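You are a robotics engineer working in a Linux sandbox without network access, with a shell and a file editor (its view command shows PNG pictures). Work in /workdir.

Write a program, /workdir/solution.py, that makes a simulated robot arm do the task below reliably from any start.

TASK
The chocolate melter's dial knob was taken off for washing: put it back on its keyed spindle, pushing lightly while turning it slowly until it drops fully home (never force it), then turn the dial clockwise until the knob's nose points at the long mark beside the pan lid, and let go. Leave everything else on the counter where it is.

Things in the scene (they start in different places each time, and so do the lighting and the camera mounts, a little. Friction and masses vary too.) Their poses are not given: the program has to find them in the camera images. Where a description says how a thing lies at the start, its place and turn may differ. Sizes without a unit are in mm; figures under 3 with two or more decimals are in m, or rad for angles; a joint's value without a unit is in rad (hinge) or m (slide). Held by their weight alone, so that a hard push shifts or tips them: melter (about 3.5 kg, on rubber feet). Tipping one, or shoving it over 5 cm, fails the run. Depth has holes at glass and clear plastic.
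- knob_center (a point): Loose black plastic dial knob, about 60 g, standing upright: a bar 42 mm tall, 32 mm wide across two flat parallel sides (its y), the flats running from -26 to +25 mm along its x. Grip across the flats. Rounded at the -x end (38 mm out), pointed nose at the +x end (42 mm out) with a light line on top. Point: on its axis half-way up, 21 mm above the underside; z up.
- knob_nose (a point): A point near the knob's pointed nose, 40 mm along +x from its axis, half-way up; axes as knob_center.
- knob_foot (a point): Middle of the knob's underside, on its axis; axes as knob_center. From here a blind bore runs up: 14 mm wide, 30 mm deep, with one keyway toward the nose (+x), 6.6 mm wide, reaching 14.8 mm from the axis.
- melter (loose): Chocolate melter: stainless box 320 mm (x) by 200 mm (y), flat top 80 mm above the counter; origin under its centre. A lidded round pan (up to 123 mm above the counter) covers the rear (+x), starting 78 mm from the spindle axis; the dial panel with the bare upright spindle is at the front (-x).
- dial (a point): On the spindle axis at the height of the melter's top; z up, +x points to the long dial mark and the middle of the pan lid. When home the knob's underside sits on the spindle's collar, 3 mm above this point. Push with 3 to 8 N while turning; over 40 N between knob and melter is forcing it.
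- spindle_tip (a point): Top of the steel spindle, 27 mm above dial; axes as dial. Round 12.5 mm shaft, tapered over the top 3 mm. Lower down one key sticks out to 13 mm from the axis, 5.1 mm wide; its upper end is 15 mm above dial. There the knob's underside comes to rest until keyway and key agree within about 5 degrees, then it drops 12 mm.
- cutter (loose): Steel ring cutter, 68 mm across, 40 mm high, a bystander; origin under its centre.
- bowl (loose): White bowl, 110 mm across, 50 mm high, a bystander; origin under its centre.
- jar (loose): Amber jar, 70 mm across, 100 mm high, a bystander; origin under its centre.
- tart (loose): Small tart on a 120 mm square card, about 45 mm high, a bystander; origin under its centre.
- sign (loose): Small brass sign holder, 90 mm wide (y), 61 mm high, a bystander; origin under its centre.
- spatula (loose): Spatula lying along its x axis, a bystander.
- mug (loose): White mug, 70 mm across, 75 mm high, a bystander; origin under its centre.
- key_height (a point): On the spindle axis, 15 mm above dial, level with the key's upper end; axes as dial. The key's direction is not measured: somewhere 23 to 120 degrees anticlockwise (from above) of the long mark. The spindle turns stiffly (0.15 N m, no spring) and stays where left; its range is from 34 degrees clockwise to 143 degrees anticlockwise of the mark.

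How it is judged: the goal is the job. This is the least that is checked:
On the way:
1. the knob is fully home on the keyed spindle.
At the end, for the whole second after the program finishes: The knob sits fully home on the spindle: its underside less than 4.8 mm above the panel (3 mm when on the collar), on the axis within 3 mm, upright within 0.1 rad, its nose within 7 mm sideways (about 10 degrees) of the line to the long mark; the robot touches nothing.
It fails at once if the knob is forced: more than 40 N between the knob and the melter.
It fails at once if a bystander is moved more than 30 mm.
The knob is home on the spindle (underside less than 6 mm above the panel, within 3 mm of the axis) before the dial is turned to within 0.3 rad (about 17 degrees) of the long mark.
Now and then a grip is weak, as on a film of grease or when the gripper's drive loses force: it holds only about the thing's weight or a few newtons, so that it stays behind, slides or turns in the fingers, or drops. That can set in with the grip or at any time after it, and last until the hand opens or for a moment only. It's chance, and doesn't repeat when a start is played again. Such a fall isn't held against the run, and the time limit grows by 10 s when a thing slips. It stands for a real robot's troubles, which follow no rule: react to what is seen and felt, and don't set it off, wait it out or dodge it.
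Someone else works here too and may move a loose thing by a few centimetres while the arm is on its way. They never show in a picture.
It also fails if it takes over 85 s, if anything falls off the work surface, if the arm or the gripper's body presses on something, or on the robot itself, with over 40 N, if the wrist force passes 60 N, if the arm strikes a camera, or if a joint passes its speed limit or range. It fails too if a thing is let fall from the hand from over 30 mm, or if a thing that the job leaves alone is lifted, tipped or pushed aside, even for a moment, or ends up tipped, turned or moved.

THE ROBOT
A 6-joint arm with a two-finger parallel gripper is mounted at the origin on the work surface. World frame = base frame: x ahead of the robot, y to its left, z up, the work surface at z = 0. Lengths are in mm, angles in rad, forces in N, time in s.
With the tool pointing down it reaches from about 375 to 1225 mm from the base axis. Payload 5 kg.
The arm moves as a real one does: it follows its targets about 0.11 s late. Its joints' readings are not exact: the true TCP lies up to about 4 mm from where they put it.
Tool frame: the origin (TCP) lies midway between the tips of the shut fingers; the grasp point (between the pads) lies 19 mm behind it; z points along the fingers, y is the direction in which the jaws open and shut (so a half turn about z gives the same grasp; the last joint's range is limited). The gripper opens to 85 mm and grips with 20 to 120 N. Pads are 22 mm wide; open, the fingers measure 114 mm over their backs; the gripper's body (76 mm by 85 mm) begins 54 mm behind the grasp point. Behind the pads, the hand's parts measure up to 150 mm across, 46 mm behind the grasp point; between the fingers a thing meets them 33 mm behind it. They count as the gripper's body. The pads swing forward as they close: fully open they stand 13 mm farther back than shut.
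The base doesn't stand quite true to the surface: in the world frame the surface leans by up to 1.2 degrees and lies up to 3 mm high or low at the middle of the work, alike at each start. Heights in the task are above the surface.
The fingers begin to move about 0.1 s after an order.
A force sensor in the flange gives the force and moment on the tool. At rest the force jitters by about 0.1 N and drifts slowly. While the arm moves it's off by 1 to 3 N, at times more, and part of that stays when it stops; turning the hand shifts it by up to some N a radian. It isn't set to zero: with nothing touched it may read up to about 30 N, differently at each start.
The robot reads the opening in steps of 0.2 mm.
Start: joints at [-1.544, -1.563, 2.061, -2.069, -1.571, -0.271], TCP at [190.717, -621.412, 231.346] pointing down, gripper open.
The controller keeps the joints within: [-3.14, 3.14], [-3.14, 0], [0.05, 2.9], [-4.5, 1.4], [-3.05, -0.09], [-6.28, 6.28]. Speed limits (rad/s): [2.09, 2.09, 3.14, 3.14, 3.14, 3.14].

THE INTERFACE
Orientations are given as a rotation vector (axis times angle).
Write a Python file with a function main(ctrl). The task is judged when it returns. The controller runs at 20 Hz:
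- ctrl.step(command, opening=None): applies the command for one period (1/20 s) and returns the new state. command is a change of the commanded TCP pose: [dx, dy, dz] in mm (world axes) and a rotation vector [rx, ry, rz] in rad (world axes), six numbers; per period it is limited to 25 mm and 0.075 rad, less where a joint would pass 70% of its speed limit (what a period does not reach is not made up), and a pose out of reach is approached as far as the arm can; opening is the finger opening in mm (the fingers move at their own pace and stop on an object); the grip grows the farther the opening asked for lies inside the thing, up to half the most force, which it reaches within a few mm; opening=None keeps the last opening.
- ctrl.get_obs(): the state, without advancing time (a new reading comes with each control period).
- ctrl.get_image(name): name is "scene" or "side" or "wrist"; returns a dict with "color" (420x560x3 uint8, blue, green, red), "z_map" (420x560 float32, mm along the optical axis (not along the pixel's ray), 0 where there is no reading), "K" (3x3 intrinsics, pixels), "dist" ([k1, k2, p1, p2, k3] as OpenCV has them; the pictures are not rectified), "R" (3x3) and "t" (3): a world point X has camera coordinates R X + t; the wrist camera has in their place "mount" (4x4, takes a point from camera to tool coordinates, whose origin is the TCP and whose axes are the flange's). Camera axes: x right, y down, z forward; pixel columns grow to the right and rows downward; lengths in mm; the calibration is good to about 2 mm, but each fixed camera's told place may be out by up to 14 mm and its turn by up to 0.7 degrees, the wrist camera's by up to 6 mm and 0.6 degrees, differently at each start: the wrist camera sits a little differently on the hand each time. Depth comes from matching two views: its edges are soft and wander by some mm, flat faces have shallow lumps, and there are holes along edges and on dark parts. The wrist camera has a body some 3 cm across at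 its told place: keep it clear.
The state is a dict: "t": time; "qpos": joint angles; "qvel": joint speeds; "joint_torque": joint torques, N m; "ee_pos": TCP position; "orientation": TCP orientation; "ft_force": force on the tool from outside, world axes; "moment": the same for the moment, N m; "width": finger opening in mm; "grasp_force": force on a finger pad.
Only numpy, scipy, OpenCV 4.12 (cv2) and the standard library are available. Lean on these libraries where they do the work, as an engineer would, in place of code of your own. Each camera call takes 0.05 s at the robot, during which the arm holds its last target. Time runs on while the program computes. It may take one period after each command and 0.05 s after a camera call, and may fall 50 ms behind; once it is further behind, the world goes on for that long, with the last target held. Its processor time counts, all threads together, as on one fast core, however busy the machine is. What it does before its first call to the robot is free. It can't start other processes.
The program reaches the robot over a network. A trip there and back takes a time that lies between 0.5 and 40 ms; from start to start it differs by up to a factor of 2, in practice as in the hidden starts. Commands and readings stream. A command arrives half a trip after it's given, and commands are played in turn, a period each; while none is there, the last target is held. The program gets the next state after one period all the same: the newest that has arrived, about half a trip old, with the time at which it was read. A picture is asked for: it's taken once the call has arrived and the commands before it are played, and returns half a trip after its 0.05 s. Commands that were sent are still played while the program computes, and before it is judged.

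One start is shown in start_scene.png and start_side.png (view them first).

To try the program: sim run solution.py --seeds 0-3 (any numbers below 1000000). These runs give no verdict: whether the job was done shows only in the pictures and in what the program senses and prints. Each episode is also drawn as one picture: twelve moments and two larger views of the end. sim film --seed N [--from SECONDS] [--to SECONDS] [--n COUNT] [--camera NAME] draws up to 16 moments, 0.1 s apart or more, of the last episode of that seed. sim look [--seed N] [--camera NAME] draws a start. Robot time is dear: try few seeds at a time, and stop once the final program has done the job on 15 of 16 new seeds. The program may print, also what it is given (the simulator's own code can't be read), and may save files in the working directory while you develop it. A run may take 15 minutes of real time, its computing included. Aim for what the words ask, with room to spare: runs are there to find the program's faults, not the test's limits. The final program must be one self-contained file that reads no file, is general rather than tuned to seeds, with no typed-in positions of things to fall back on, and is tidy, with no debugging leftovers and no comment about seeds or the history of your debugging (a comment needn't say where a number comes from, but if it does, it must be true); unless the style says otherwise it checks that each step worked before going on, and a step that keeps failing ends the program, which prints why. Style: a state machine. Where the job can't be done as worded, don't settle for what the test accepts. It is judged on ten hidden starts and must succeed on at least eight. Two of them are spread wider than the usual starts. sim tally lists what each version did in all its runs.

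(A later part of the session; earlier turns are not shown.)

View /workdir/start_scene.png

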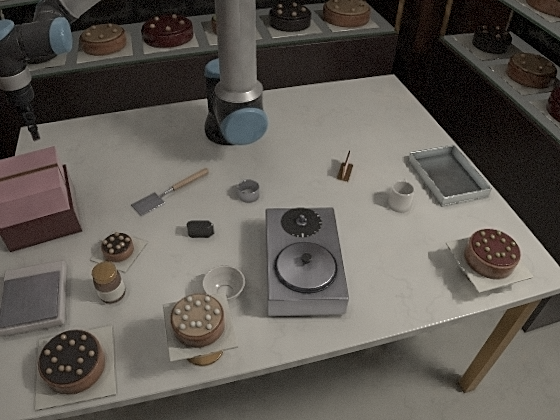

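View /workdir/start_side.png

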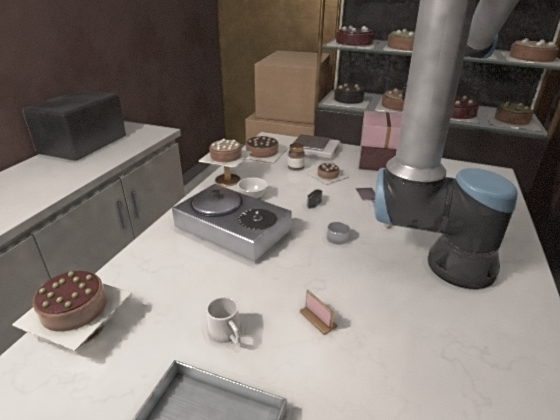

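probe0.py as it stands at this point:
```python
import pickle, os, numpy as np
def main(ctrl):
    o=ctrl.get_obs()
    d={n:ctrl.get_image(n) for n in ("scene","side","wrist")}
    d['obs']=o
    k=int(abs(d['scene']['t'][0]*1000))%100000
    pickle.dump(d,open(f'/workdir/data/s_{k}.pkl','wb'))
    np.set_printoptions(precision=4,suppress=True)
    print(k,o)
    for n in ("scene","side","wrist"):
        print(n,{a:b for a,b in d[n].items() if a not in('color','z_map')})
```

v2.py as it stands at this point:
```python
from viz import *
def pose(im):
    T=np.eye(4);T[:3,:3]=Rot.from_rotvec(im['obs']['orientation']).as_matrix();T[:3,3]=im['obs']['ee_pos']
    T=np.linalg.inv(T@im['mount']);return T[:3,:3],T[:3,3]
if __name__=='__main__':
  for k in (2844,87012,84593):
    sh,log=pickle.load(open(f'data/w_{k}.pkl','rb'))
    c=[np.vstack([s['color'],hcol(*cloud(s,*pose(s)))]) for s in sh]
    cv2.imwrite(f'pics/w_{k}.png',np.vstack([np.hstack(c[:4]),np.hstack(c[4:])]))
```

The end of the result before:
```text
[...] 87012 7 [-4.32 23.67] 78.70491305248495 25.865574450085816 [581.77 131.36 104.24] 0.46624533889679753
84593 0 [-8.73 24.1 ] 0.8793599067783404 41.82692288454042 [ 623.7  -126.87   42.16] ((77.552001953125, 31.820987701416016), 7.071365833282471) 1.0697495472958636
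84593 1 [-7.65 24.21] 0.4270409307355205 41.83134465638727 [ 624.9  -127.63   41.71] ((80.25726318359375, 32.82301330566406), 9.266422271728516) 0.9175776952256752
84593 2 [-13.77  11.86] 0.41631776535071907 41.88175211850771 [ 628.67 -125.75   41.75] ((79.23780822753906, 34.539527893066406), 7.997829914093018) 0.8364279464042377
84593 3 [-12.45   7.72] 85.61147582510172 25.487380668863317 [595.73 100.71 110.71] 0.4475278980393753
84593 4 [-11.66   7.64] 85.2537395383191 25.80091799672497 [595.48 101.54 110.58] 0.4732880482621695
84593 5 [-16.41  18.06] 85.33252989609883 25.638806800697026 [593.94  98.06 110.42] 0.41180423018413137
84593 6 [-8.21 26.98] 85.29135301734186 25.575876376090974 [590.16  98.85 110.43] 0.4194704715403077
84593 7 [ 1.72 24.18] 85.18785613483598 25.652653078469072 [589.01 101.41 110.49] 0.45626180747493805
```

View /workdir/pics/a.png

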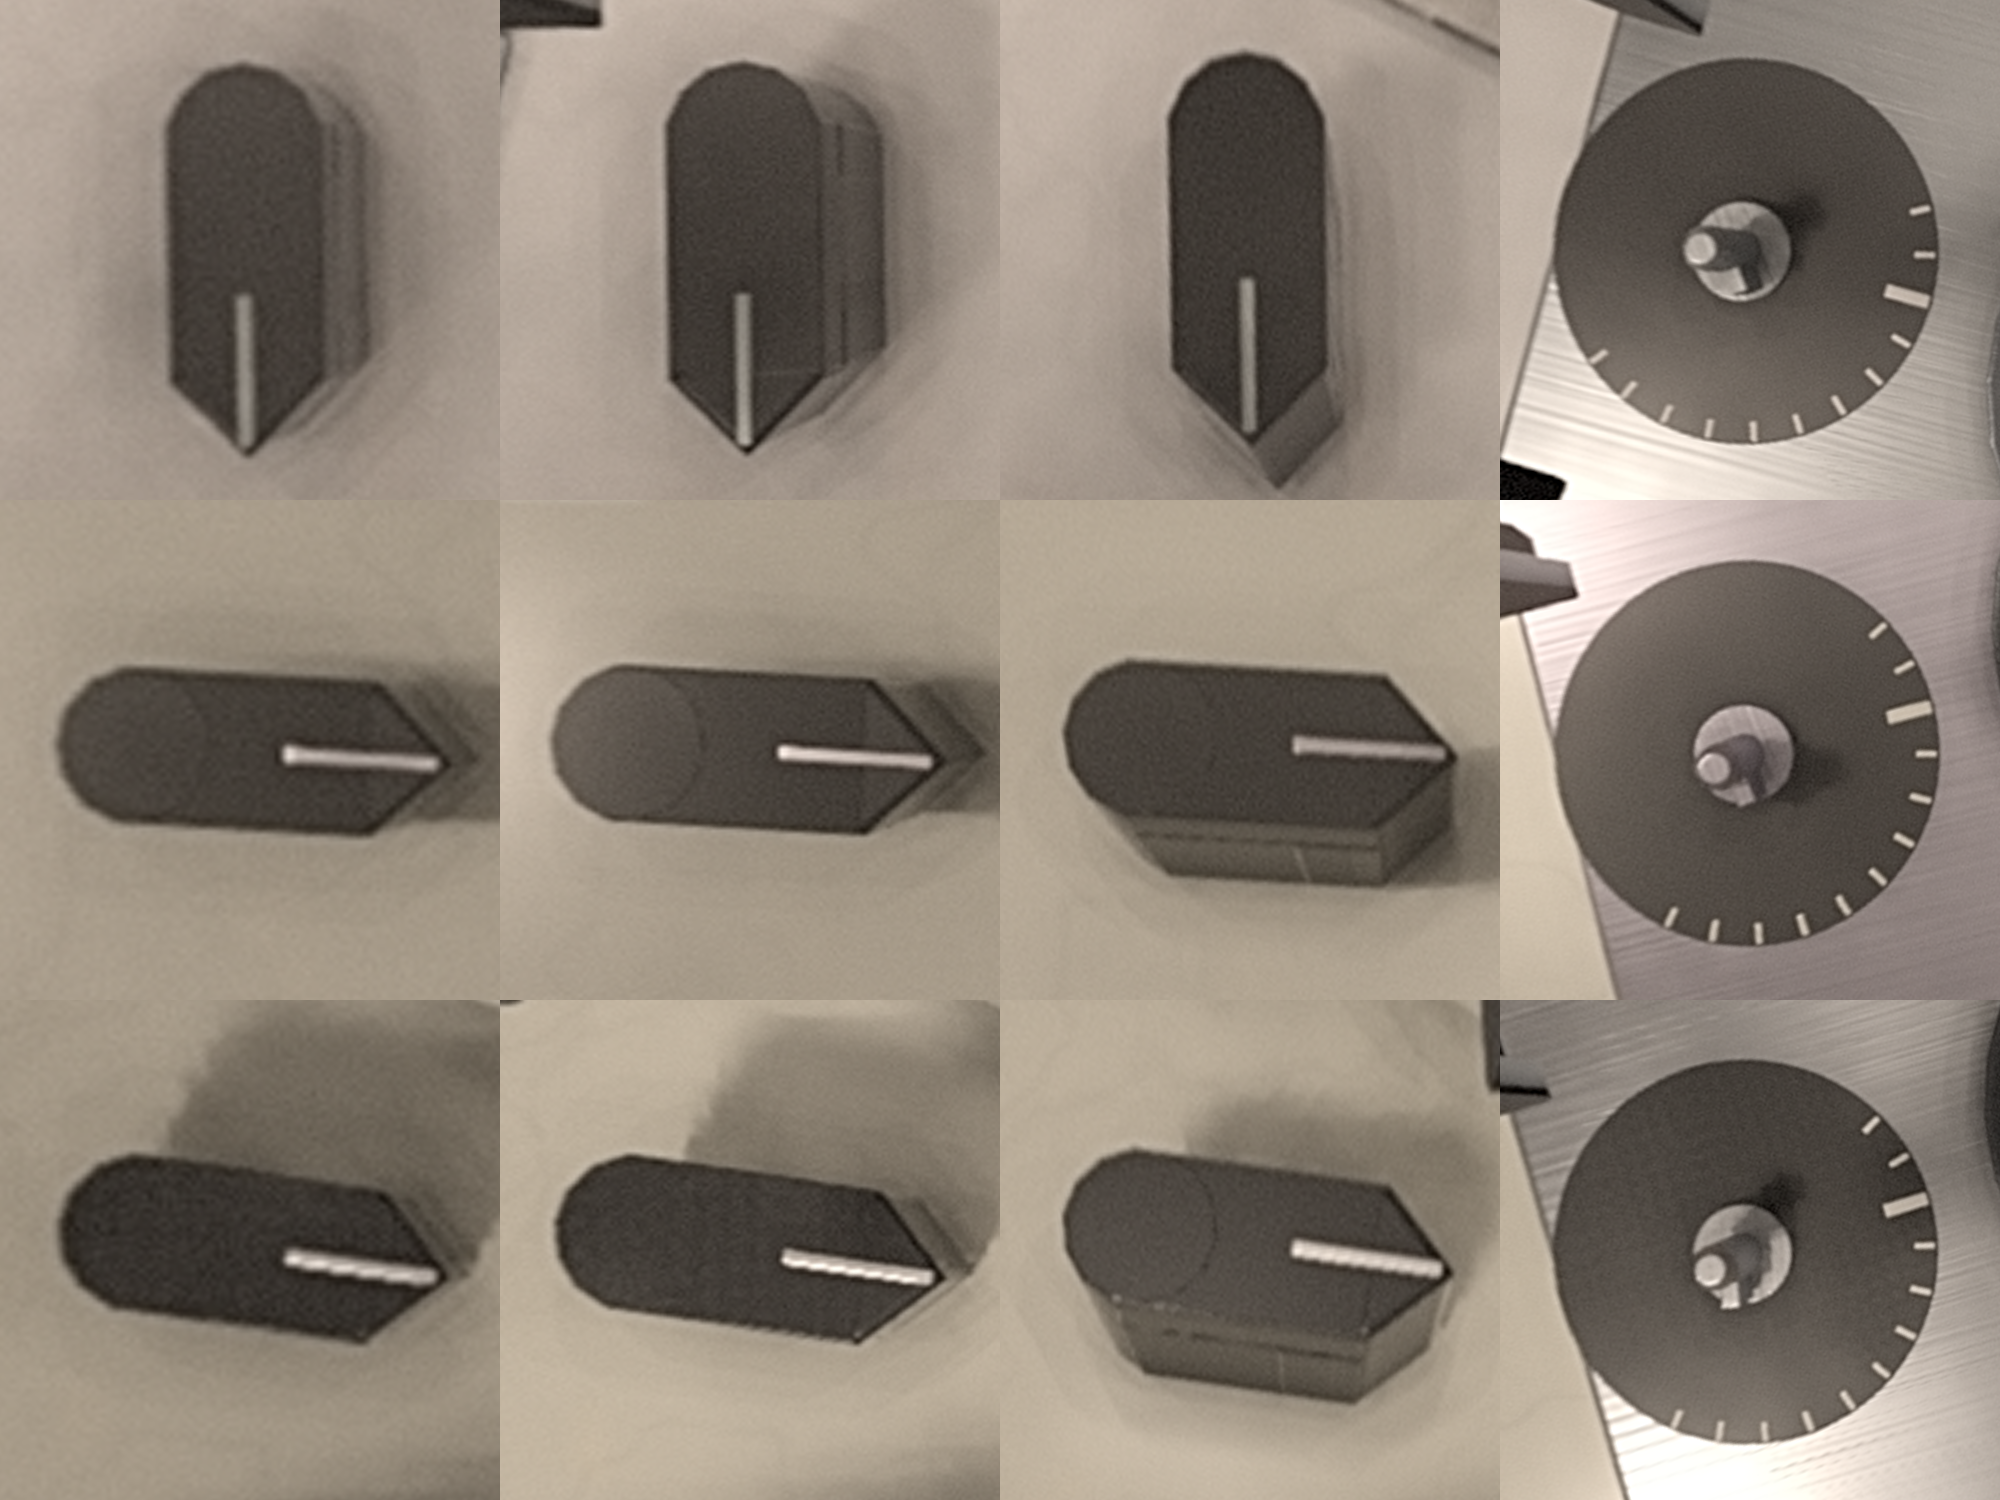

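```bash
cd /workdir; cat > p1_vision.py <<'E'
"""Put the melter's dial knob back on its keyed spindle and turn it to the long mark.

The fixed cameras give rough places; the wrist camera, calibrated on the dial in
each run, gives exact ones; the wrist force guides the fitting. The job itself is
the state machine in class Job. Units: mm, rad, N, s. Poses are 4x4 matrices.
"""
from functools import lru_cache

import cv2
import numpy as np
from scipy import ndimage, optimize
from scipy.spatial.transform import Rotation

cv2.setNumThreads(1)

# Knob (frame: origin at its foot, x to the nose, z up).
KNOB_HEIGHT = 42.0
KNOB_WIDTH = 32.0
KNOB_REAR, KNOB_NOSE = -38.0, 42.0
LINE_LENGTH = 30.0
LINE_MIDDLE = 24.0

# Melter (dial frame: origin on the spindle axis at the panel, x to the long mark).
MELTER_SIZE = (320.0, 200.0)
PANEL_HEIGHT = 80.0
DIAL_FROM_CENTRE = 100.0
DISC_RADIUS = 58.0
TIP_HEIGHT, KEY_HEIGHT, HOME_HEIGHT = 27.0, 15.0, 3.0

UP = np.array([0.0, 0.0, 1.0])


# ---------------------------------------------------------------- geometry

def pose(position=(0, 0, 0), rotvec=(0, 0, 0)):
    T = np.eye(4)
    T[:3, :3] = Rotation.from_rotvec(rotvec).as_matrix()
    T[:3, 3] = position
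    return T


def frame(origin, z, x=(1.0, 0.0, 0.0)):
    """The pose with the given z axis whose x axis is nearest to x."""
    z = z / np.linalg.norm(z)
    y = np.cross(z, x)
    y /= np.linalg.norm(y)
    T = np.eye(4)
    T[:3] = np.column_stack([np.cross(y, z), y, z, origin])
    return T


def inv(T):
    return np.linalg.inv(T)


def apply(T, points):
    points = np.asarray(points)
    T = T.astype(np.float32) if points.dtype == np.float32 else T
    return (points.reshape(-1, 3) @ T[:3, :3].T + T[:3, 3]).reshape(points.shape)


def rotvec_of(T):
    return Rotation.from_matrix(T[:3, :3]).as_rotvec()


def yaw_of(T):
    return np.arctan2(T[1, 0], T[0, 0])


def tilt_of(T):
    return np.arccos(np.clip(T[2, 2], -1, 1))


def heading(angle):
    return np.array([np.cos(angle), np.sin(angle), 0.0])


def wrap(angle):
    return (angle + np.pi) % (2 * np.pi) - np.pi


def fit_plane(points, guess, tolerances):
    """Move the pose `guess` onto the plane that most of the points lie on."""
    local = apply(inv(guess), points).astype(float)
    if len(local) < 50:
        return None
    A = np.column_stack([local[:, :2], np.ones(len(local))])
    counts, edges = np.histogram(local[:, 2], np.arange(local[:, 2].min(), local[:, 2].max() + 4, 2))
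    coef = np.array([0, 0, edges[counts.argmax()] + 1])
    for tolerance in tolerances:
        near = np.abs(local[:, 2] - A @ coef) < tolerance
        if near.sum() < 30:
            return None
        coef = np.linalg.lstsq(A[near], local[near, 2], rcond=None)[0]
    return guess @ frame([0, 0, coef[2]], np.array([-coef[0], -coef[1], 1]))


# ---------------------------------------------------------------- pictures

@lru_cache(maxsize=None)
def lens_tables(K, dist, width, height):
    """Undistortion maps and the pixel rays of the undistorted picture."""
    K = np.reshape(K, (3, 3))
    maps = cv2.initUndistortRectifyMap(K, np.array(dist), None, K, (width, height), cv2.CV_32FC1)
    u, v = np.meshgrid(np.arange(width), np.arange(height))
    rays = np.dstack([u, v, np.ones_like(u)]) @ inv(K).T
    return maps, rays.astype(np.float32)


class View:
    """An undistorted picture with the world point of every pixel."""

    def __init__(self, image, camera):
        self.camera, self.K = camera, image["K"]
        maps, rays = lens_tables(tuple(self.K.ravel()), tuple(image["dist"]), *image["z_map"].shape[::-1])
        self.colour = cv2.remap(image["color"], *maps, cv2.INTER_LINEAR)
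        self.grey = cv2.cvtColor(self.colour, cv2.COLOR_BGR2GRAY).astype(np.float32)
        self.depth = cv2.remap(image["z_map"], *maps, cv2.INTER_NEAREST)
        self.valid = self.depth > 0
        self.points = apply(camera, rays * self.depth[..., None])

    def sample(self, stride=3):
        return self.points[::stride, ::stride][self.valid[::stride, ::stride]]

    def pixels(self, plane, x, y):
        """Pixel columns and rows of the points (x, y) of a pose's xy plane."""
        H = self.K @ (inv(self.camera) @ plane)[:3, [0, 1, 3]]
        u, v, w = (row[0] * x + row[1] * y + row[2] for row in H)
        return (u / w).astype(np.float32), (v / w).astype(np.float32)

    def grey_on(self, plane, x, y):
        return cv2.remap(self.grey, *self.pixels(plane, x, y), cv2.INTER_LINEAR)

    def height_on(self, plane, x, y):
        """Height over the plane of what is seen at its points (x, y); NaN if unknown."""
        uv = self.pixels(plane, x, y)
        height = apply(inv(plane), cv2.remap(self.points, *uv, cv2.INTER_NEAREST))[..., 2]
        return np.where(cv2.remap(self.depth, *uv, cv2.INTER_NEAREST) > 0, height, np.nan)


def blobs(mask, min_pixels):
    """Row and column indices of each connected patch of a mask."""
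    _, labels, stats, _ = cv2.connectedComponentsWithStats(mask.astype(np.uint8))
    for label, (x, y, w, h, area) in enumerate(stats):
        if label and area >= min_pixels:
            rows, cols = np.nonzero(labels[y:y + h, x:x + w] == label)
            yield rows + y, cols + x


def bounding_box(xy):
    """Centre, length, width and long direction of the smallest box round 2D points."""
    centre, (a, b), degrees = cv2.minAreaRect(np.ascontiguousarray(xy, np.float32))
    angle = np.radians(degrees) + (np.pi / 2 if a < b else 0)
    return np.array(centre), max(a, b), min(a, b), angle


# ---------------------------------------------------------------- fixed cameras

def above_counter(view):
    """Pixels within the arm's reach, and every pixel's place over the counter."""
    reach = np.hypot(view.points[..., 0], view.points[..., 1])
    zone = view.valid & (reach > 250) & (reach < 1200) & (view.points[..., 0] > 0)
    low = view.points[zone & (np.abs(view.points[..., 2]) < 60)][::15]
    counter = fit_plane(low, np.eye(4), (20, 12, 8, 5, 5))
    if counter is None:
        return np.zeros_like(zone), view.points[..., 2]
    return zone, apply(inv(counter), view.points)[..., 2]


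def spot_dial(view):
    """Rough dial pose from the melter's plateau, or None."""
    zone, height = above_counter(view)
    plateau = zone & (height > PANEL_HEIGHT - 15) & (height < PANEL_HEIGHT + 55)
    plateau = cv2.morphologyEx(plateau.astype(np.uint8), cv2.MORPH_OPEN, np.ones((3, 3)))
    best, least = None, 110.0
    for blob in blobs(plateau, 1000):
        xy, z = view.points[blob][:, :2], height[blob]
        centre, length, width, angle = bounding_box(xy)
        misfit = abs(length - MELTER_SIZE[0]) + abs(width - MELTER_SIZE[1])
        if misfit < least and abs(np.percentile(z, 30) - PANEL_HEIGHT) < 8:
            ahead = (xy - centre) @ heading(angle)[:2] > 0
            if z[ahead].mean() < z[~ahead].mean():  # the pan is at the +x end
                angle += np.pi
            place = np.r_[centre, PANEL_HEIGHT] - DIAL_FROM_CENTRE * heading(angle)
            best, least = frame(place, UP, heading(angle)), misfit
    return best


def spot_knobs(view):
    """(misfit, xy) of the dark, colourless, knob-sized things on the counter."""
    zone, height = above_counter(view)
    bare = (zone & (np.abs(height) < 6)).astype(np.float32)
    backdrop = cv2.blur(view.grey * bare, (61, 61)) / np.maximum(cv2.blur(bare, (61, 61)), 1e-3)
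    dark = cv2.GaussianBlur(view.grey, (0, 0), 0.8) < 0.55 * backdrop
    raised = zone & dark & (height > 10)
    found = []
    for blob in blobs(cv2.morphologyEx(raised.astype(np.uint8), cv2.MORPH_CLOSE, np.ones((3, 3))), 25):
        blob = tuple(index[zone[blob]] for index in blob)
        top = np.percentile(height[blob], 90)
        centre, length, width, _ = bounding_box(view.points[blob][:, :2])
        if 22 < top < 55 and 35 < length < 130:
            blue, _, red = view.colour[blob].mean(axis=0)
            shade = np.median(view.grey[blob] / backdrop[blob])
            misfit = (abs(top - 40) / 10 + abs(length - 78) / 20 + abs(width - KNOB_WIDTH) / 15
                      + 5 * abs(red - blue) / (red + blue + 1) + 4 * shade)
            found.append((misfit, centre))
    return found


# ---------------------------------------------------------------- wrist camera

def find_panel(view, dial):
    """The pose `dial` moved onto the melter's top as this view shows it."""
    points = view.sample()
    local = apply(inv(dial), points)
    near = (np.hypot(local[:, 0], local[:, 1]) < 110) & (np.abs(local[:, 2]) < 22)
    return fit_plane(points[near], dial, (4, 2.5, 1.5, 1.5))


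def unobstructed(view, plane, x, y, margin):
    """Mask of the grid points at which the plane itself is seen."""
    blocked = np.abs(np.nan_to_num(view.height_on(plane, x, y))) > 4
    u, v = view.pixels(plane, x, y)
    rows, cols = view.grey.shape
    blocked |= (u < 1) | (u > cols - 2) | (v < 1) | (v > rows - 2)
    return cv2.dilate(blocked.astype(np.uint8), np.ones((2 * margin + 1,) * 2)) == 0


def rough_disc_centre(view, panel):
    """Each edge votes for the point one disc radius away on its dark side."""
    half = 140
    x, y = np.meshgrid(*[np.arange(-half, half + 1.0)] * 2)
    shade = np.log(cv2.GaussianBlur(view.grey_on(panel, x, y), (0, 0), 1.2) + 10)
    gy, gx = np.gradient(shade)
    slope = np.hypot(gx, gy)
    edge = (slope > 0.025) & unobstructed(view, panel, x, y, 2)
    votes = np.histogram2d(x[edge] - DISC_RADIUS * gx[edge] / slope[edge],
                           y[edge] - DISC_RADIUS * gy[edge] / slope[edge],
                           bins=[np.arange(-80.5, 81)] * 2)[0]
    votes = ndimage.gaussian_filter(votes, 2)
    return np.array(np.unravel_index(votes.argmax(), votes.shape)) - 80.0


def fit_disc(view, panel):
    """The pose `panel` centred on the dark disc's rim, or None."""
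    angles = np.radians(np.arange(0, 360, 2.0))
    radii = np.arange(DISC_RADIUS - 5, DISC_RADIUS + 5, 0.25)
    spokes = np.column_stack([np.cos(angles), np.sin(angles)])
    x, y = np.outer(spokes[:, 0], radii), np.outer(spokes[:, 1], radii)
    for _ in range(2):
        rise = ndimage.gaussian_filter1d(view.grey_on(panel, x, y), 2, axis=1, order=1)
        usable = unobstructed(view, panel, x, y, 1).all(axis=1) & (rise.max(axis=1) > 1)
        if usable.sum() < 45:
            return None
        rim = spokes[usable] * radii[rise.argmax(axis=1)][usable, None]
        fit = optimize.least_squares(
            lambda c: np.r_[np.linalg.norm(rim - c[:2], axis=1) - c[2], 0.5 * (c[2] - DISC_RADIUS)],
            [0, 0, DISC_RADIUS], loss="cauchy", f_scale=0.25)
        panel = panel @ pose([*fit.x[:2], 0])
    if (np.abs(fit.fun) < 0.6).sum() < 40 or abs(fit.x[2] - DISC_RADIUS) > 2.5:
        return None
    return panel


def find_mark(view, disc):
    """Angle of the long mark, the only one that reaches in to 46 mm from the axis."""
    angles = np.radians(np.arange(-40, 40, 0.25))
    radii = np.arange(46.5, 50, 0.5)
    x, y = np.outer(np.cos(angles), radii), np.outer(np.sin(angles), radii)
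    shade = view.grey_on(disc, x, y).mean(axis=1)
    light = ndimage.white_tophat(shade, 61) * unobstructed(view, disc, x, y, 2).all(axis=1)
    labels, _ = ndimage.label(light > light.max() / 2)
    mark = angles[labels == labels[light.argmax()]]
    if light.max() < 20 or not np.radians(3) < np.ptp(mark) < np.radians(9):
        return None
    return mark.mean()


def find_dial(view, guess):
    """Exact dial pose near a guess, or None."""
    panel = find_panel(view, guess)
    if panel is None:
        return None
    disc = fit_disc(view, panel @ pose([*rough_disc_centre(view, panel), 0]))
    mark = None if disc is None else find_mark(view, disc)
    return None if mark is None else disc @ pose(rotvec=mark * UP)


def on_knob_top(x, y, inset):
    """Mask of the points that lie at least `inset` inside the knob's outline."""
    radius = KNOB_WIDTH / 2
    behind = np.minimum(x - KNOB_REAR - radius, 0)
    return (np.hypot(behind, y) < radius - inset) & (x + np.abs(y) < KNOB_NOSE - 1.4 * inset)


def centre_on_line(view, top):
    """The knob top's pose `top` shifted and turned to agree with the light line."""
    along, across = np.arange(0, 44, 0.2), np.arange(-5, 5.1, 0.2)
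    for _ in range(2):
        shade = view.grey_on(top, *np.meshgrid(along, across, indexing="ij"))
        rows = (along > 14) & (along < 33)
        band = shade[rows] - shade[rows].min(axis=1, keepdims=True)
        band = np.maximum(band - band.max(axis=1, keepdims=True) / 2, 0) + 1e-6
        slope, offset = np.polyfit(along[rows], band @ across / band.sum(axis=1), 1)
        top = top @ pose([0, offset, 0], np.arctan(slope) * UP)
    profile = view.grey_on(top, *np.meshgrid(along, across[23:28], indexing="ij")).mean(axis=1)
    rise = ndimage.gaussian_filter1d(profile, 2, order=1)[along < 18]
    if rise.max() < 1.5:
        return None
    start = along[rise.argmax()]
    return top @ pose([start + LINE_LENGTH / 2 - LINE_MIDDLE, 0, 0])


def knob_from_line(view, points, line):
    """Knob pose for one guess of the line's pose, if the knob's flat top is there."""
    top = line @ pose([-LINE_MIDDLE, 0, 0])
    x, y = np.meshgrid(np.arange(-38.0, 42), np.arange(-16.0, 17))
    inside = on_knob_top(x, y, 3)
    for reach in (12, 4):
        local = apply(inv(top), points)
        near = on_knob_top(local[:, 0], local[:, 1], 4) & (np.abs(local[:, 2]) < reach)
        top = fit_plane(points[near], top, (4, 2, 1.2))
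        top = None if top is None else centre_on_line(view, top)
        if top is None:
            return None
    height = view.height_on(top, x, y)[inside]
    shade = view.grey_on(top, x, y)
    stripe = (np.abs(x - LINE_MIDDLE) < 12) & (y == 0)
    if np.mean(np.abs(height) < 2) < 0.5 or np.mean(height < -5) > 0.05:
        return None
    if np.percentile(shade[stripe], 20) < 1.15 * np.median(shade[inside]):
        return None
    x, y = np.meshgrid(np.arange(-25.0, 25), [-23.0, 23.0])
    if np.mean(np.abs(view.height_on(top, x, y)) < 2) > 0.5:  # a wider face than the knob's
        return None
    return top @ pose([0, 0, -KNOB_HEIGHT])


def find_knob(view):
    """Pose of the knob, loose or in the hand, if its top is in view; else None."""
    smooth = cv2.GaussianBlur(view.grey, (0, 0), 0.7)
    backdrop = cv2.morphologyEx(smooth, cv2.MORPH_OPEN, np.ones((15, 15)))
    light = smooth - backdrop > np.maximum(20, 0.3 * backdrop)
    lines = []
    for blob in blobs(light, 30):
        stripe = view.points[blob][view.valid[blob]]
        if len(stripe) < 20:
            continue
        stripe = stripe[np.linalg.norm(stripe - np.median(stripe, axis=0), axis=1) < 22]
        if len(stripe) < 20:
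            continue
        _, spread, axes = np.linalg.svd(stripe - stripe.mean(axis=0), full_matrices=False)
        length, width = spread[:2] * np.sqrt(12 / len(stripe))
        if abs(length - LINE_LENGTH) < 8 and width < 10:
            lines.append((-np.mean(smooth[blob] / (backdrop[blob] + 10)), stripe.mean(axis=0), axes[0]))
    cloud = view.sample(2)
    for _, middle, direction in sorted(lines, key=lambda line: line[0])[:4]:
        distance = np.linalg.norm(cloud - middle, axis=1)
        face = fit_plane(cloud[distance < 12], frame(middle, np.cross(direction, np.cross(UP, direction)), direction),
                         (4, 2, 1.2))
        for turn in (0, np.pi) if face is not None else ():
            knob = knob_from_line(view, cloud[distance < 75], face @ pose(rotvec=turn * UP))
            if knob is not None:
                return knob
    return None


def calibrate(sightings):
    """Camera correction from (tool pose, dial pose) pairs taken at different hand turns.

    Returns the correction (tool frame), the dial pose and the worst disagreement.
    """
    def corrected(c):
        fix = pose([c[0], c[1], 0], [c[2] / 100, c[3] / 100, 0])
        return fix, np.array([tool @ fix @ inv(tool) @ dial for tool, dial in sightings])

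    def scatter(c):
        dials = corrected(c)[1]
        features = np.hstack([dials[:, :3, 3], 100 * dials[:, :2, 2]])
        return (features - features.mean(axis=0)).ravel()

    fit = optimize.least_squares(scatter, np.zeros(4))
    fix, dials = corrected(fit.x)
    mean = dials.mean(axis=0)
    return fix, frame(mean[:3, 3], mean[:3, 2], mean[:3, 0]), np.abs(fit.fun).max()
E
cat > t1.py <<'E'
from p1_vision import *
import pickle,time
np.set_printoptions(precision=2,suppress=True,linewidth=170)
G={}
for k in (84593,2844,76369,67314,87012,66989):
    d=pickle.load(open(f'data/s_{k}.pkl','rb'))
    for n in('scene','side'):
        im=d[n];T=np.eye(4);T[:3,:3]=im['R'];T[:3,3]=im['t'];t=time.process_time()
        v=View(im,inv(T));D=spot_dial(v);ks=sorted(spot_knobs(v),key=lambda a:a[0])
        G.setdefault(k,D)
        print(k,n,D[:3,3],round(np.degrees(yaw_of(D)),1),[np.r_[a,b.round()] for a,b in ks[:3]],round(time.process_time()-t,3))
for k in (2844,87012,84593):
    sh,log=pickle.load(open(f'data/w_{k}.pkl','rb'))
    tool=lambda s:pose(s['obs']['ee_pos'],s['obs']['orientation'])
    S=[]
    for s in sh[3:]:
        t=time.process_time();v=View(s,tool(s)@s['mount']);g=G[k]
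        D=find_dial(v,g);t=time.process_time()-t;print(k,D[:3,3],D[:2,2]*1000,np.degrees(yaw_of(D)),t,find_knob(v));S.append((tool(s),D))
    fix,D,r=calibrate(S[1:4]);print('cal',fix[:3,3],rotvec_of(fix)*1000,D[:3,3],D[:2,2]*1000,r)
    for T,d in S: print('   ',(T@fix@inv(T)@d)[:3,3])
    for s in sh[:3]:
        t=time.process_time();v=View(s,tool(s)@fix@s['mount']);K=find_knob(v);print('knob',K[:3,3],K[:2,2]*1000,np.degrees(yaw_of(K)),(K@pose([0,0,42]))[:3,3],time.process_time()-t)
        top=K@pose([0,0,42]);al=np.arange(-45,48,.1)
        pr=v.grey_on(top,*np.meshgrid(al,[-.3,0,.3],indexing='ij')).mean(1);r=ndimage.gaussian_filter1d(pr,3,order=1)
        ac=np.arange(-22,22,.1);p2=v.grey_on(top,*np.meshgrid(np.arange(-15,0.),ac,indexing='ij')).mean(0);r2=ndimage.gaussian_filter1d(p2,3,order=1)
        sl=[]
        for yy in(-8,8):
            p3=v.grey_on(top,*np.meshgrid(al,[yy-.1,yy+.1],indexing='ij')).mean(1);r3=ndimage.gaussian_filter1d(p3,3,order=1);sl.append(al[r3.argmax()])
        print('     rear',al[r[:200].argmin()].round(1),'line end',al[700+r[700:].argmin()].round(1),'sides',ac[r2.argmin()].round(1),ac[r2.argmax()].round(1),'slant',np.array(sl))
E
OPENBLAS_NUM_THREADS=1 python3 t1.py
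```

```text
84593 scene [582.69 105.4   80.  ] -17.1 [array([   2.8,  619. , -119. ]), array([  5.4, 343. , 737. ]), array([  6.16, 357.  ,  -7.  ])] 0.061
84593 side [586.47  98.68  80.  ] -15.6 [array([   4.02,  520.  , -451.  ]), array([   4.67,  474.  , -464.  ])] 0.045
2844 scene [561.32 108.78  80.  ] 16.6 [array([   3.51,  471.  , -296.  ]), array([  4.24, 363.  , -44.  ]), array([  6.35, 809.  , 209.  ])] 0.039
2844 side [560.27  98.84  80.  ] 14.5 [array([  6., 364., 371.])] 0.032
76369 scene [541.04 205.82  80.  ] -13.1 [array([   2.33,  534.  , -186.  ]), array([  5.63, 348.  ,   7.  ]), array([   6.54,  513.  , -451.  ])] 0.034
76369 side [567.18 199.77  80.  ] -13.9 [array([   3.32,  551.  , -190.  ]), array([   4.54,  519.  , -453.  ])] 0.03
67314 scene [605.24  90.05  80.  ] 4.0 [array([   2.86,  526.  , -191.  ]), array([   4.28,  611.  , -607.  ]), array([  4.9, 348. , -45. ])] 0.033
67314 side [609.64  92.58  80.  ] 2.8 [array([   3.99,  539.  , -200.  ]), array([  4.65, 781.  , 588.  ]), array([   4.8,  455. , -460. ])] 0.034
87012 scene [569.3  138.54  80.  ] -15.3 [array([   2.83,  621.  , -187.  ]), array([   6.52,  502.  , -427.  ])] 0.032
87012 side [583.22 129.22  80.  ] -13.5 [array([   4.39,  523.  , -221.  ]), array([  5.96, 351.  , 338.  ]), array([   6.12,  520.  , -431.  ])] 0.03
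66989 scene [514.09  63.6   80.  ] -7.0 [array([   3.23,  389.  , -213.  ]), array([  5.76, 334.  , 732.  ]), array([  5.77, 387.  ,  -7.  ])] 0.033
66989 side [515.11  71.42  80.  ] -7.1 [array([   4.08,  391.  , -219.  ]), array([  4.68, 383.  , -23.  ]), array([   4.86,  508.  , -490.  ])] 0.03
2844 [561.23 106.32  84.33] [ 1.74 -9.53] 15.222809181043882 0.03690138400000009 None
2844 [561.13 106.78  84.11] [  2.38 -10.6 ] 15.09794984188283 0.025081297000000058 None
2844 [557.69 107.98  84.19] [  8.72 -10.13] 15.227226643963368 0.022854243999999913 None
2844 [557.54 111.51  84.24] [ 12.53 -17.16] 15.606656751093617 0.021182871999999797 None
2844 [560.26 113.07  84.14] [  7.24 -21.71] 15.974453352502952 0.02270438600000002 None
cal [1.72 2.21 0.  ] [-2.89  5.76  0.  ] [560.25 109.86  84.15] [  5.97 -15.81] 0.056377610018584434
    [560.1  109.74  84.34]
    [560.27 109.84  84.12]
    [560.23 109.89  84.14]
    [560.24 109.83  84.18]
    [560.31 109.88  84.11]
knob [ 467.23 -302.33   -3.42] [ -9.96 -21.8 ] 88.789119235349 [ 466.82 -303.25   38.56] 0.039646234999999974
     rear -37.2 line end 39.4 sides -16.3 15.1 slant [34.  33.1]
knob [ 466.69 -302.08   -3.7 ] [  6.52 -18.73] 89.25628612979996 [ 466.96 -302.86   38.29] 0.034343557999999996
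     rear -37.5 line end 39.1 sides -16.4 14.9 slant [34.1 32.8]
knob [ 466.42 -302.92   -3.7 ] [ 14.68 -16.1 ] 88.94108785555612 [ 467.04 -303.59   38.29] 0.03039830500000007
     rear -36.1 line end 39.9 sides -15.9 15.3 slant [35.7 34.6]
87012 [583.75 135.39  78.84] [  4.98 -10.86] -14.75987647382682 0.023285153999999864 None
87012 [583.76 135.9   78.66] [  4.75 -10.03] -14.760413565342061 0.026610426000000187 None
87012 [584.86 133.93  78.69] [ 11.04 -12.8 ] -14.631274478867718 0.023098816999999938 None
87012 [583.44 132.32  78.71] [ 10.54 -21.4 ] -14.372747264861184 0.02377223599999989 [[  0.18   0.82  -0.54 685.97]
 [ -0.97   0.24   0.05 101.52]
 [  0.17   0.52   0.84  48.78]
 [  0.     0.     0.     1.  ]]
87012 [581.62 132.72  78.66] [  3.62 -23.02] -14.127470686195506 0.023963367999999985 None
cal [-1.43 -1.87  0.  ] [-2.89  6.2   0.  ] [582.91 134.16  78.71] [  5.33 -16.64] 0.054097384024653916
    [582.82 134.13  78.85]
    [582.89 134.17  78.67]
    [582.93 134.11  78.71]
    [582.92 134.18  78.74]
    [582.91 134.17  78.68]
knob [ 513.7  -207.73   -7.83] [0.   2.51] 3.2771143390276483 [ 513.7  -207.62   34.17] 0.02932607499999995
     rear -36.6 line end 39.9 sides -15.8 15.5 slant [35.3 35.3]
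knob [ 513.62 -207.     -8.11] [  3.92 -11.15] 3.4426338738788806 [ 513.78 -207.46   33.89] 0.02727835699999992
     rear -36.5 line end 39.8 sides -15.8 15.6 slant [34.9 34.6]
knob [ 513.63 -207.26   -7.99] [10.32 -6.25] 3.191524193362597 [ 514.06 -207.53   34.  ] 0.03173535000000016
     rear -36.9 line end 39.5 sides -14.9 16.2 slant [33.7 41.6]
84593 [595.75 100.1   85.52] [10.15 -7.31] -16.71688092767043 0.02057028400000016 [[ -0.74   0.6   -0.29 726.91]
 [ -0.66  -0.58   0.48  99.88]
 [  0.12   0.55   0.82  57.28]
 [  0.     0.     0.     1.  ]]
84593 [596.23 100.8   85.17] [10.89 -7.93] -16.841407455107145 0.023510815999999934 None
84593 [592.99  97.56  85.21] [ 15.39 -17.75] -16.955395036856437 0.02377897200000012 [[ -0.8    0.56  -0.22 729.58]
 [ -0.58  -0.64   0.5  101.05]
 [  0.14   0.53   0.84  55.8 ]
 [  0.     0.     0.     1.  ]]
84593 [588.79  99.33  85.24] [  7.93 -26.56] -16.44937967712898 0.02153764299999983 [[   0.99   -0.14   -0.    622.08]
 [   0.14    0.99   -0.   -125.07]
 [   0.      0.      1.     -1.24]
 [   0.      0.      0.      1.  ]]
84593 [588.61 103.26  85.23] [ -2.3  -23.62] -16.21352910356701 0.02382249800000036 None
cal [ 2.32 -3.64  0.  ] [-8.71  4.97  0.  ] [592.22 101.52  85.24] [  5.71 -16.56] 0.03829009384723747
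    [592.1  101.42  85.55]
    [592.23 101.51  85.2 ]
    [592.21 101.54  85.26]
    [592.22 101.5   85.27]
    [592.29 101.56  85.23]
knob [ 624.44 -123.32    0.77] [  9.88 -23.5 ] 8.105098173194413 [ 624.85 -124.31   42.76] 0.036468460000000036
     rear -36.5 line end 39.4 sides -16.7 14.7 slant [47.1 33.3]
knob [ 624.39 -123.42    0.23] [ 11.16 -13.28] 8.102941772494122 [ 624.86 -123.98   42.22] 0.03850618699999986
     rear -36.6 line end 39.3 sides -16.6 14.5 slant [34.8 33.4]
knob [ 624.89 -123.73    0.2 ] [  3.42 -18.85] 8.15718288873209 [ 625.03 -124.52   42.2 ] 0.027935298000000053
     rear -37.3 line end 39.4 sides -15.5 20.8 slant [33.5 34.4]
```

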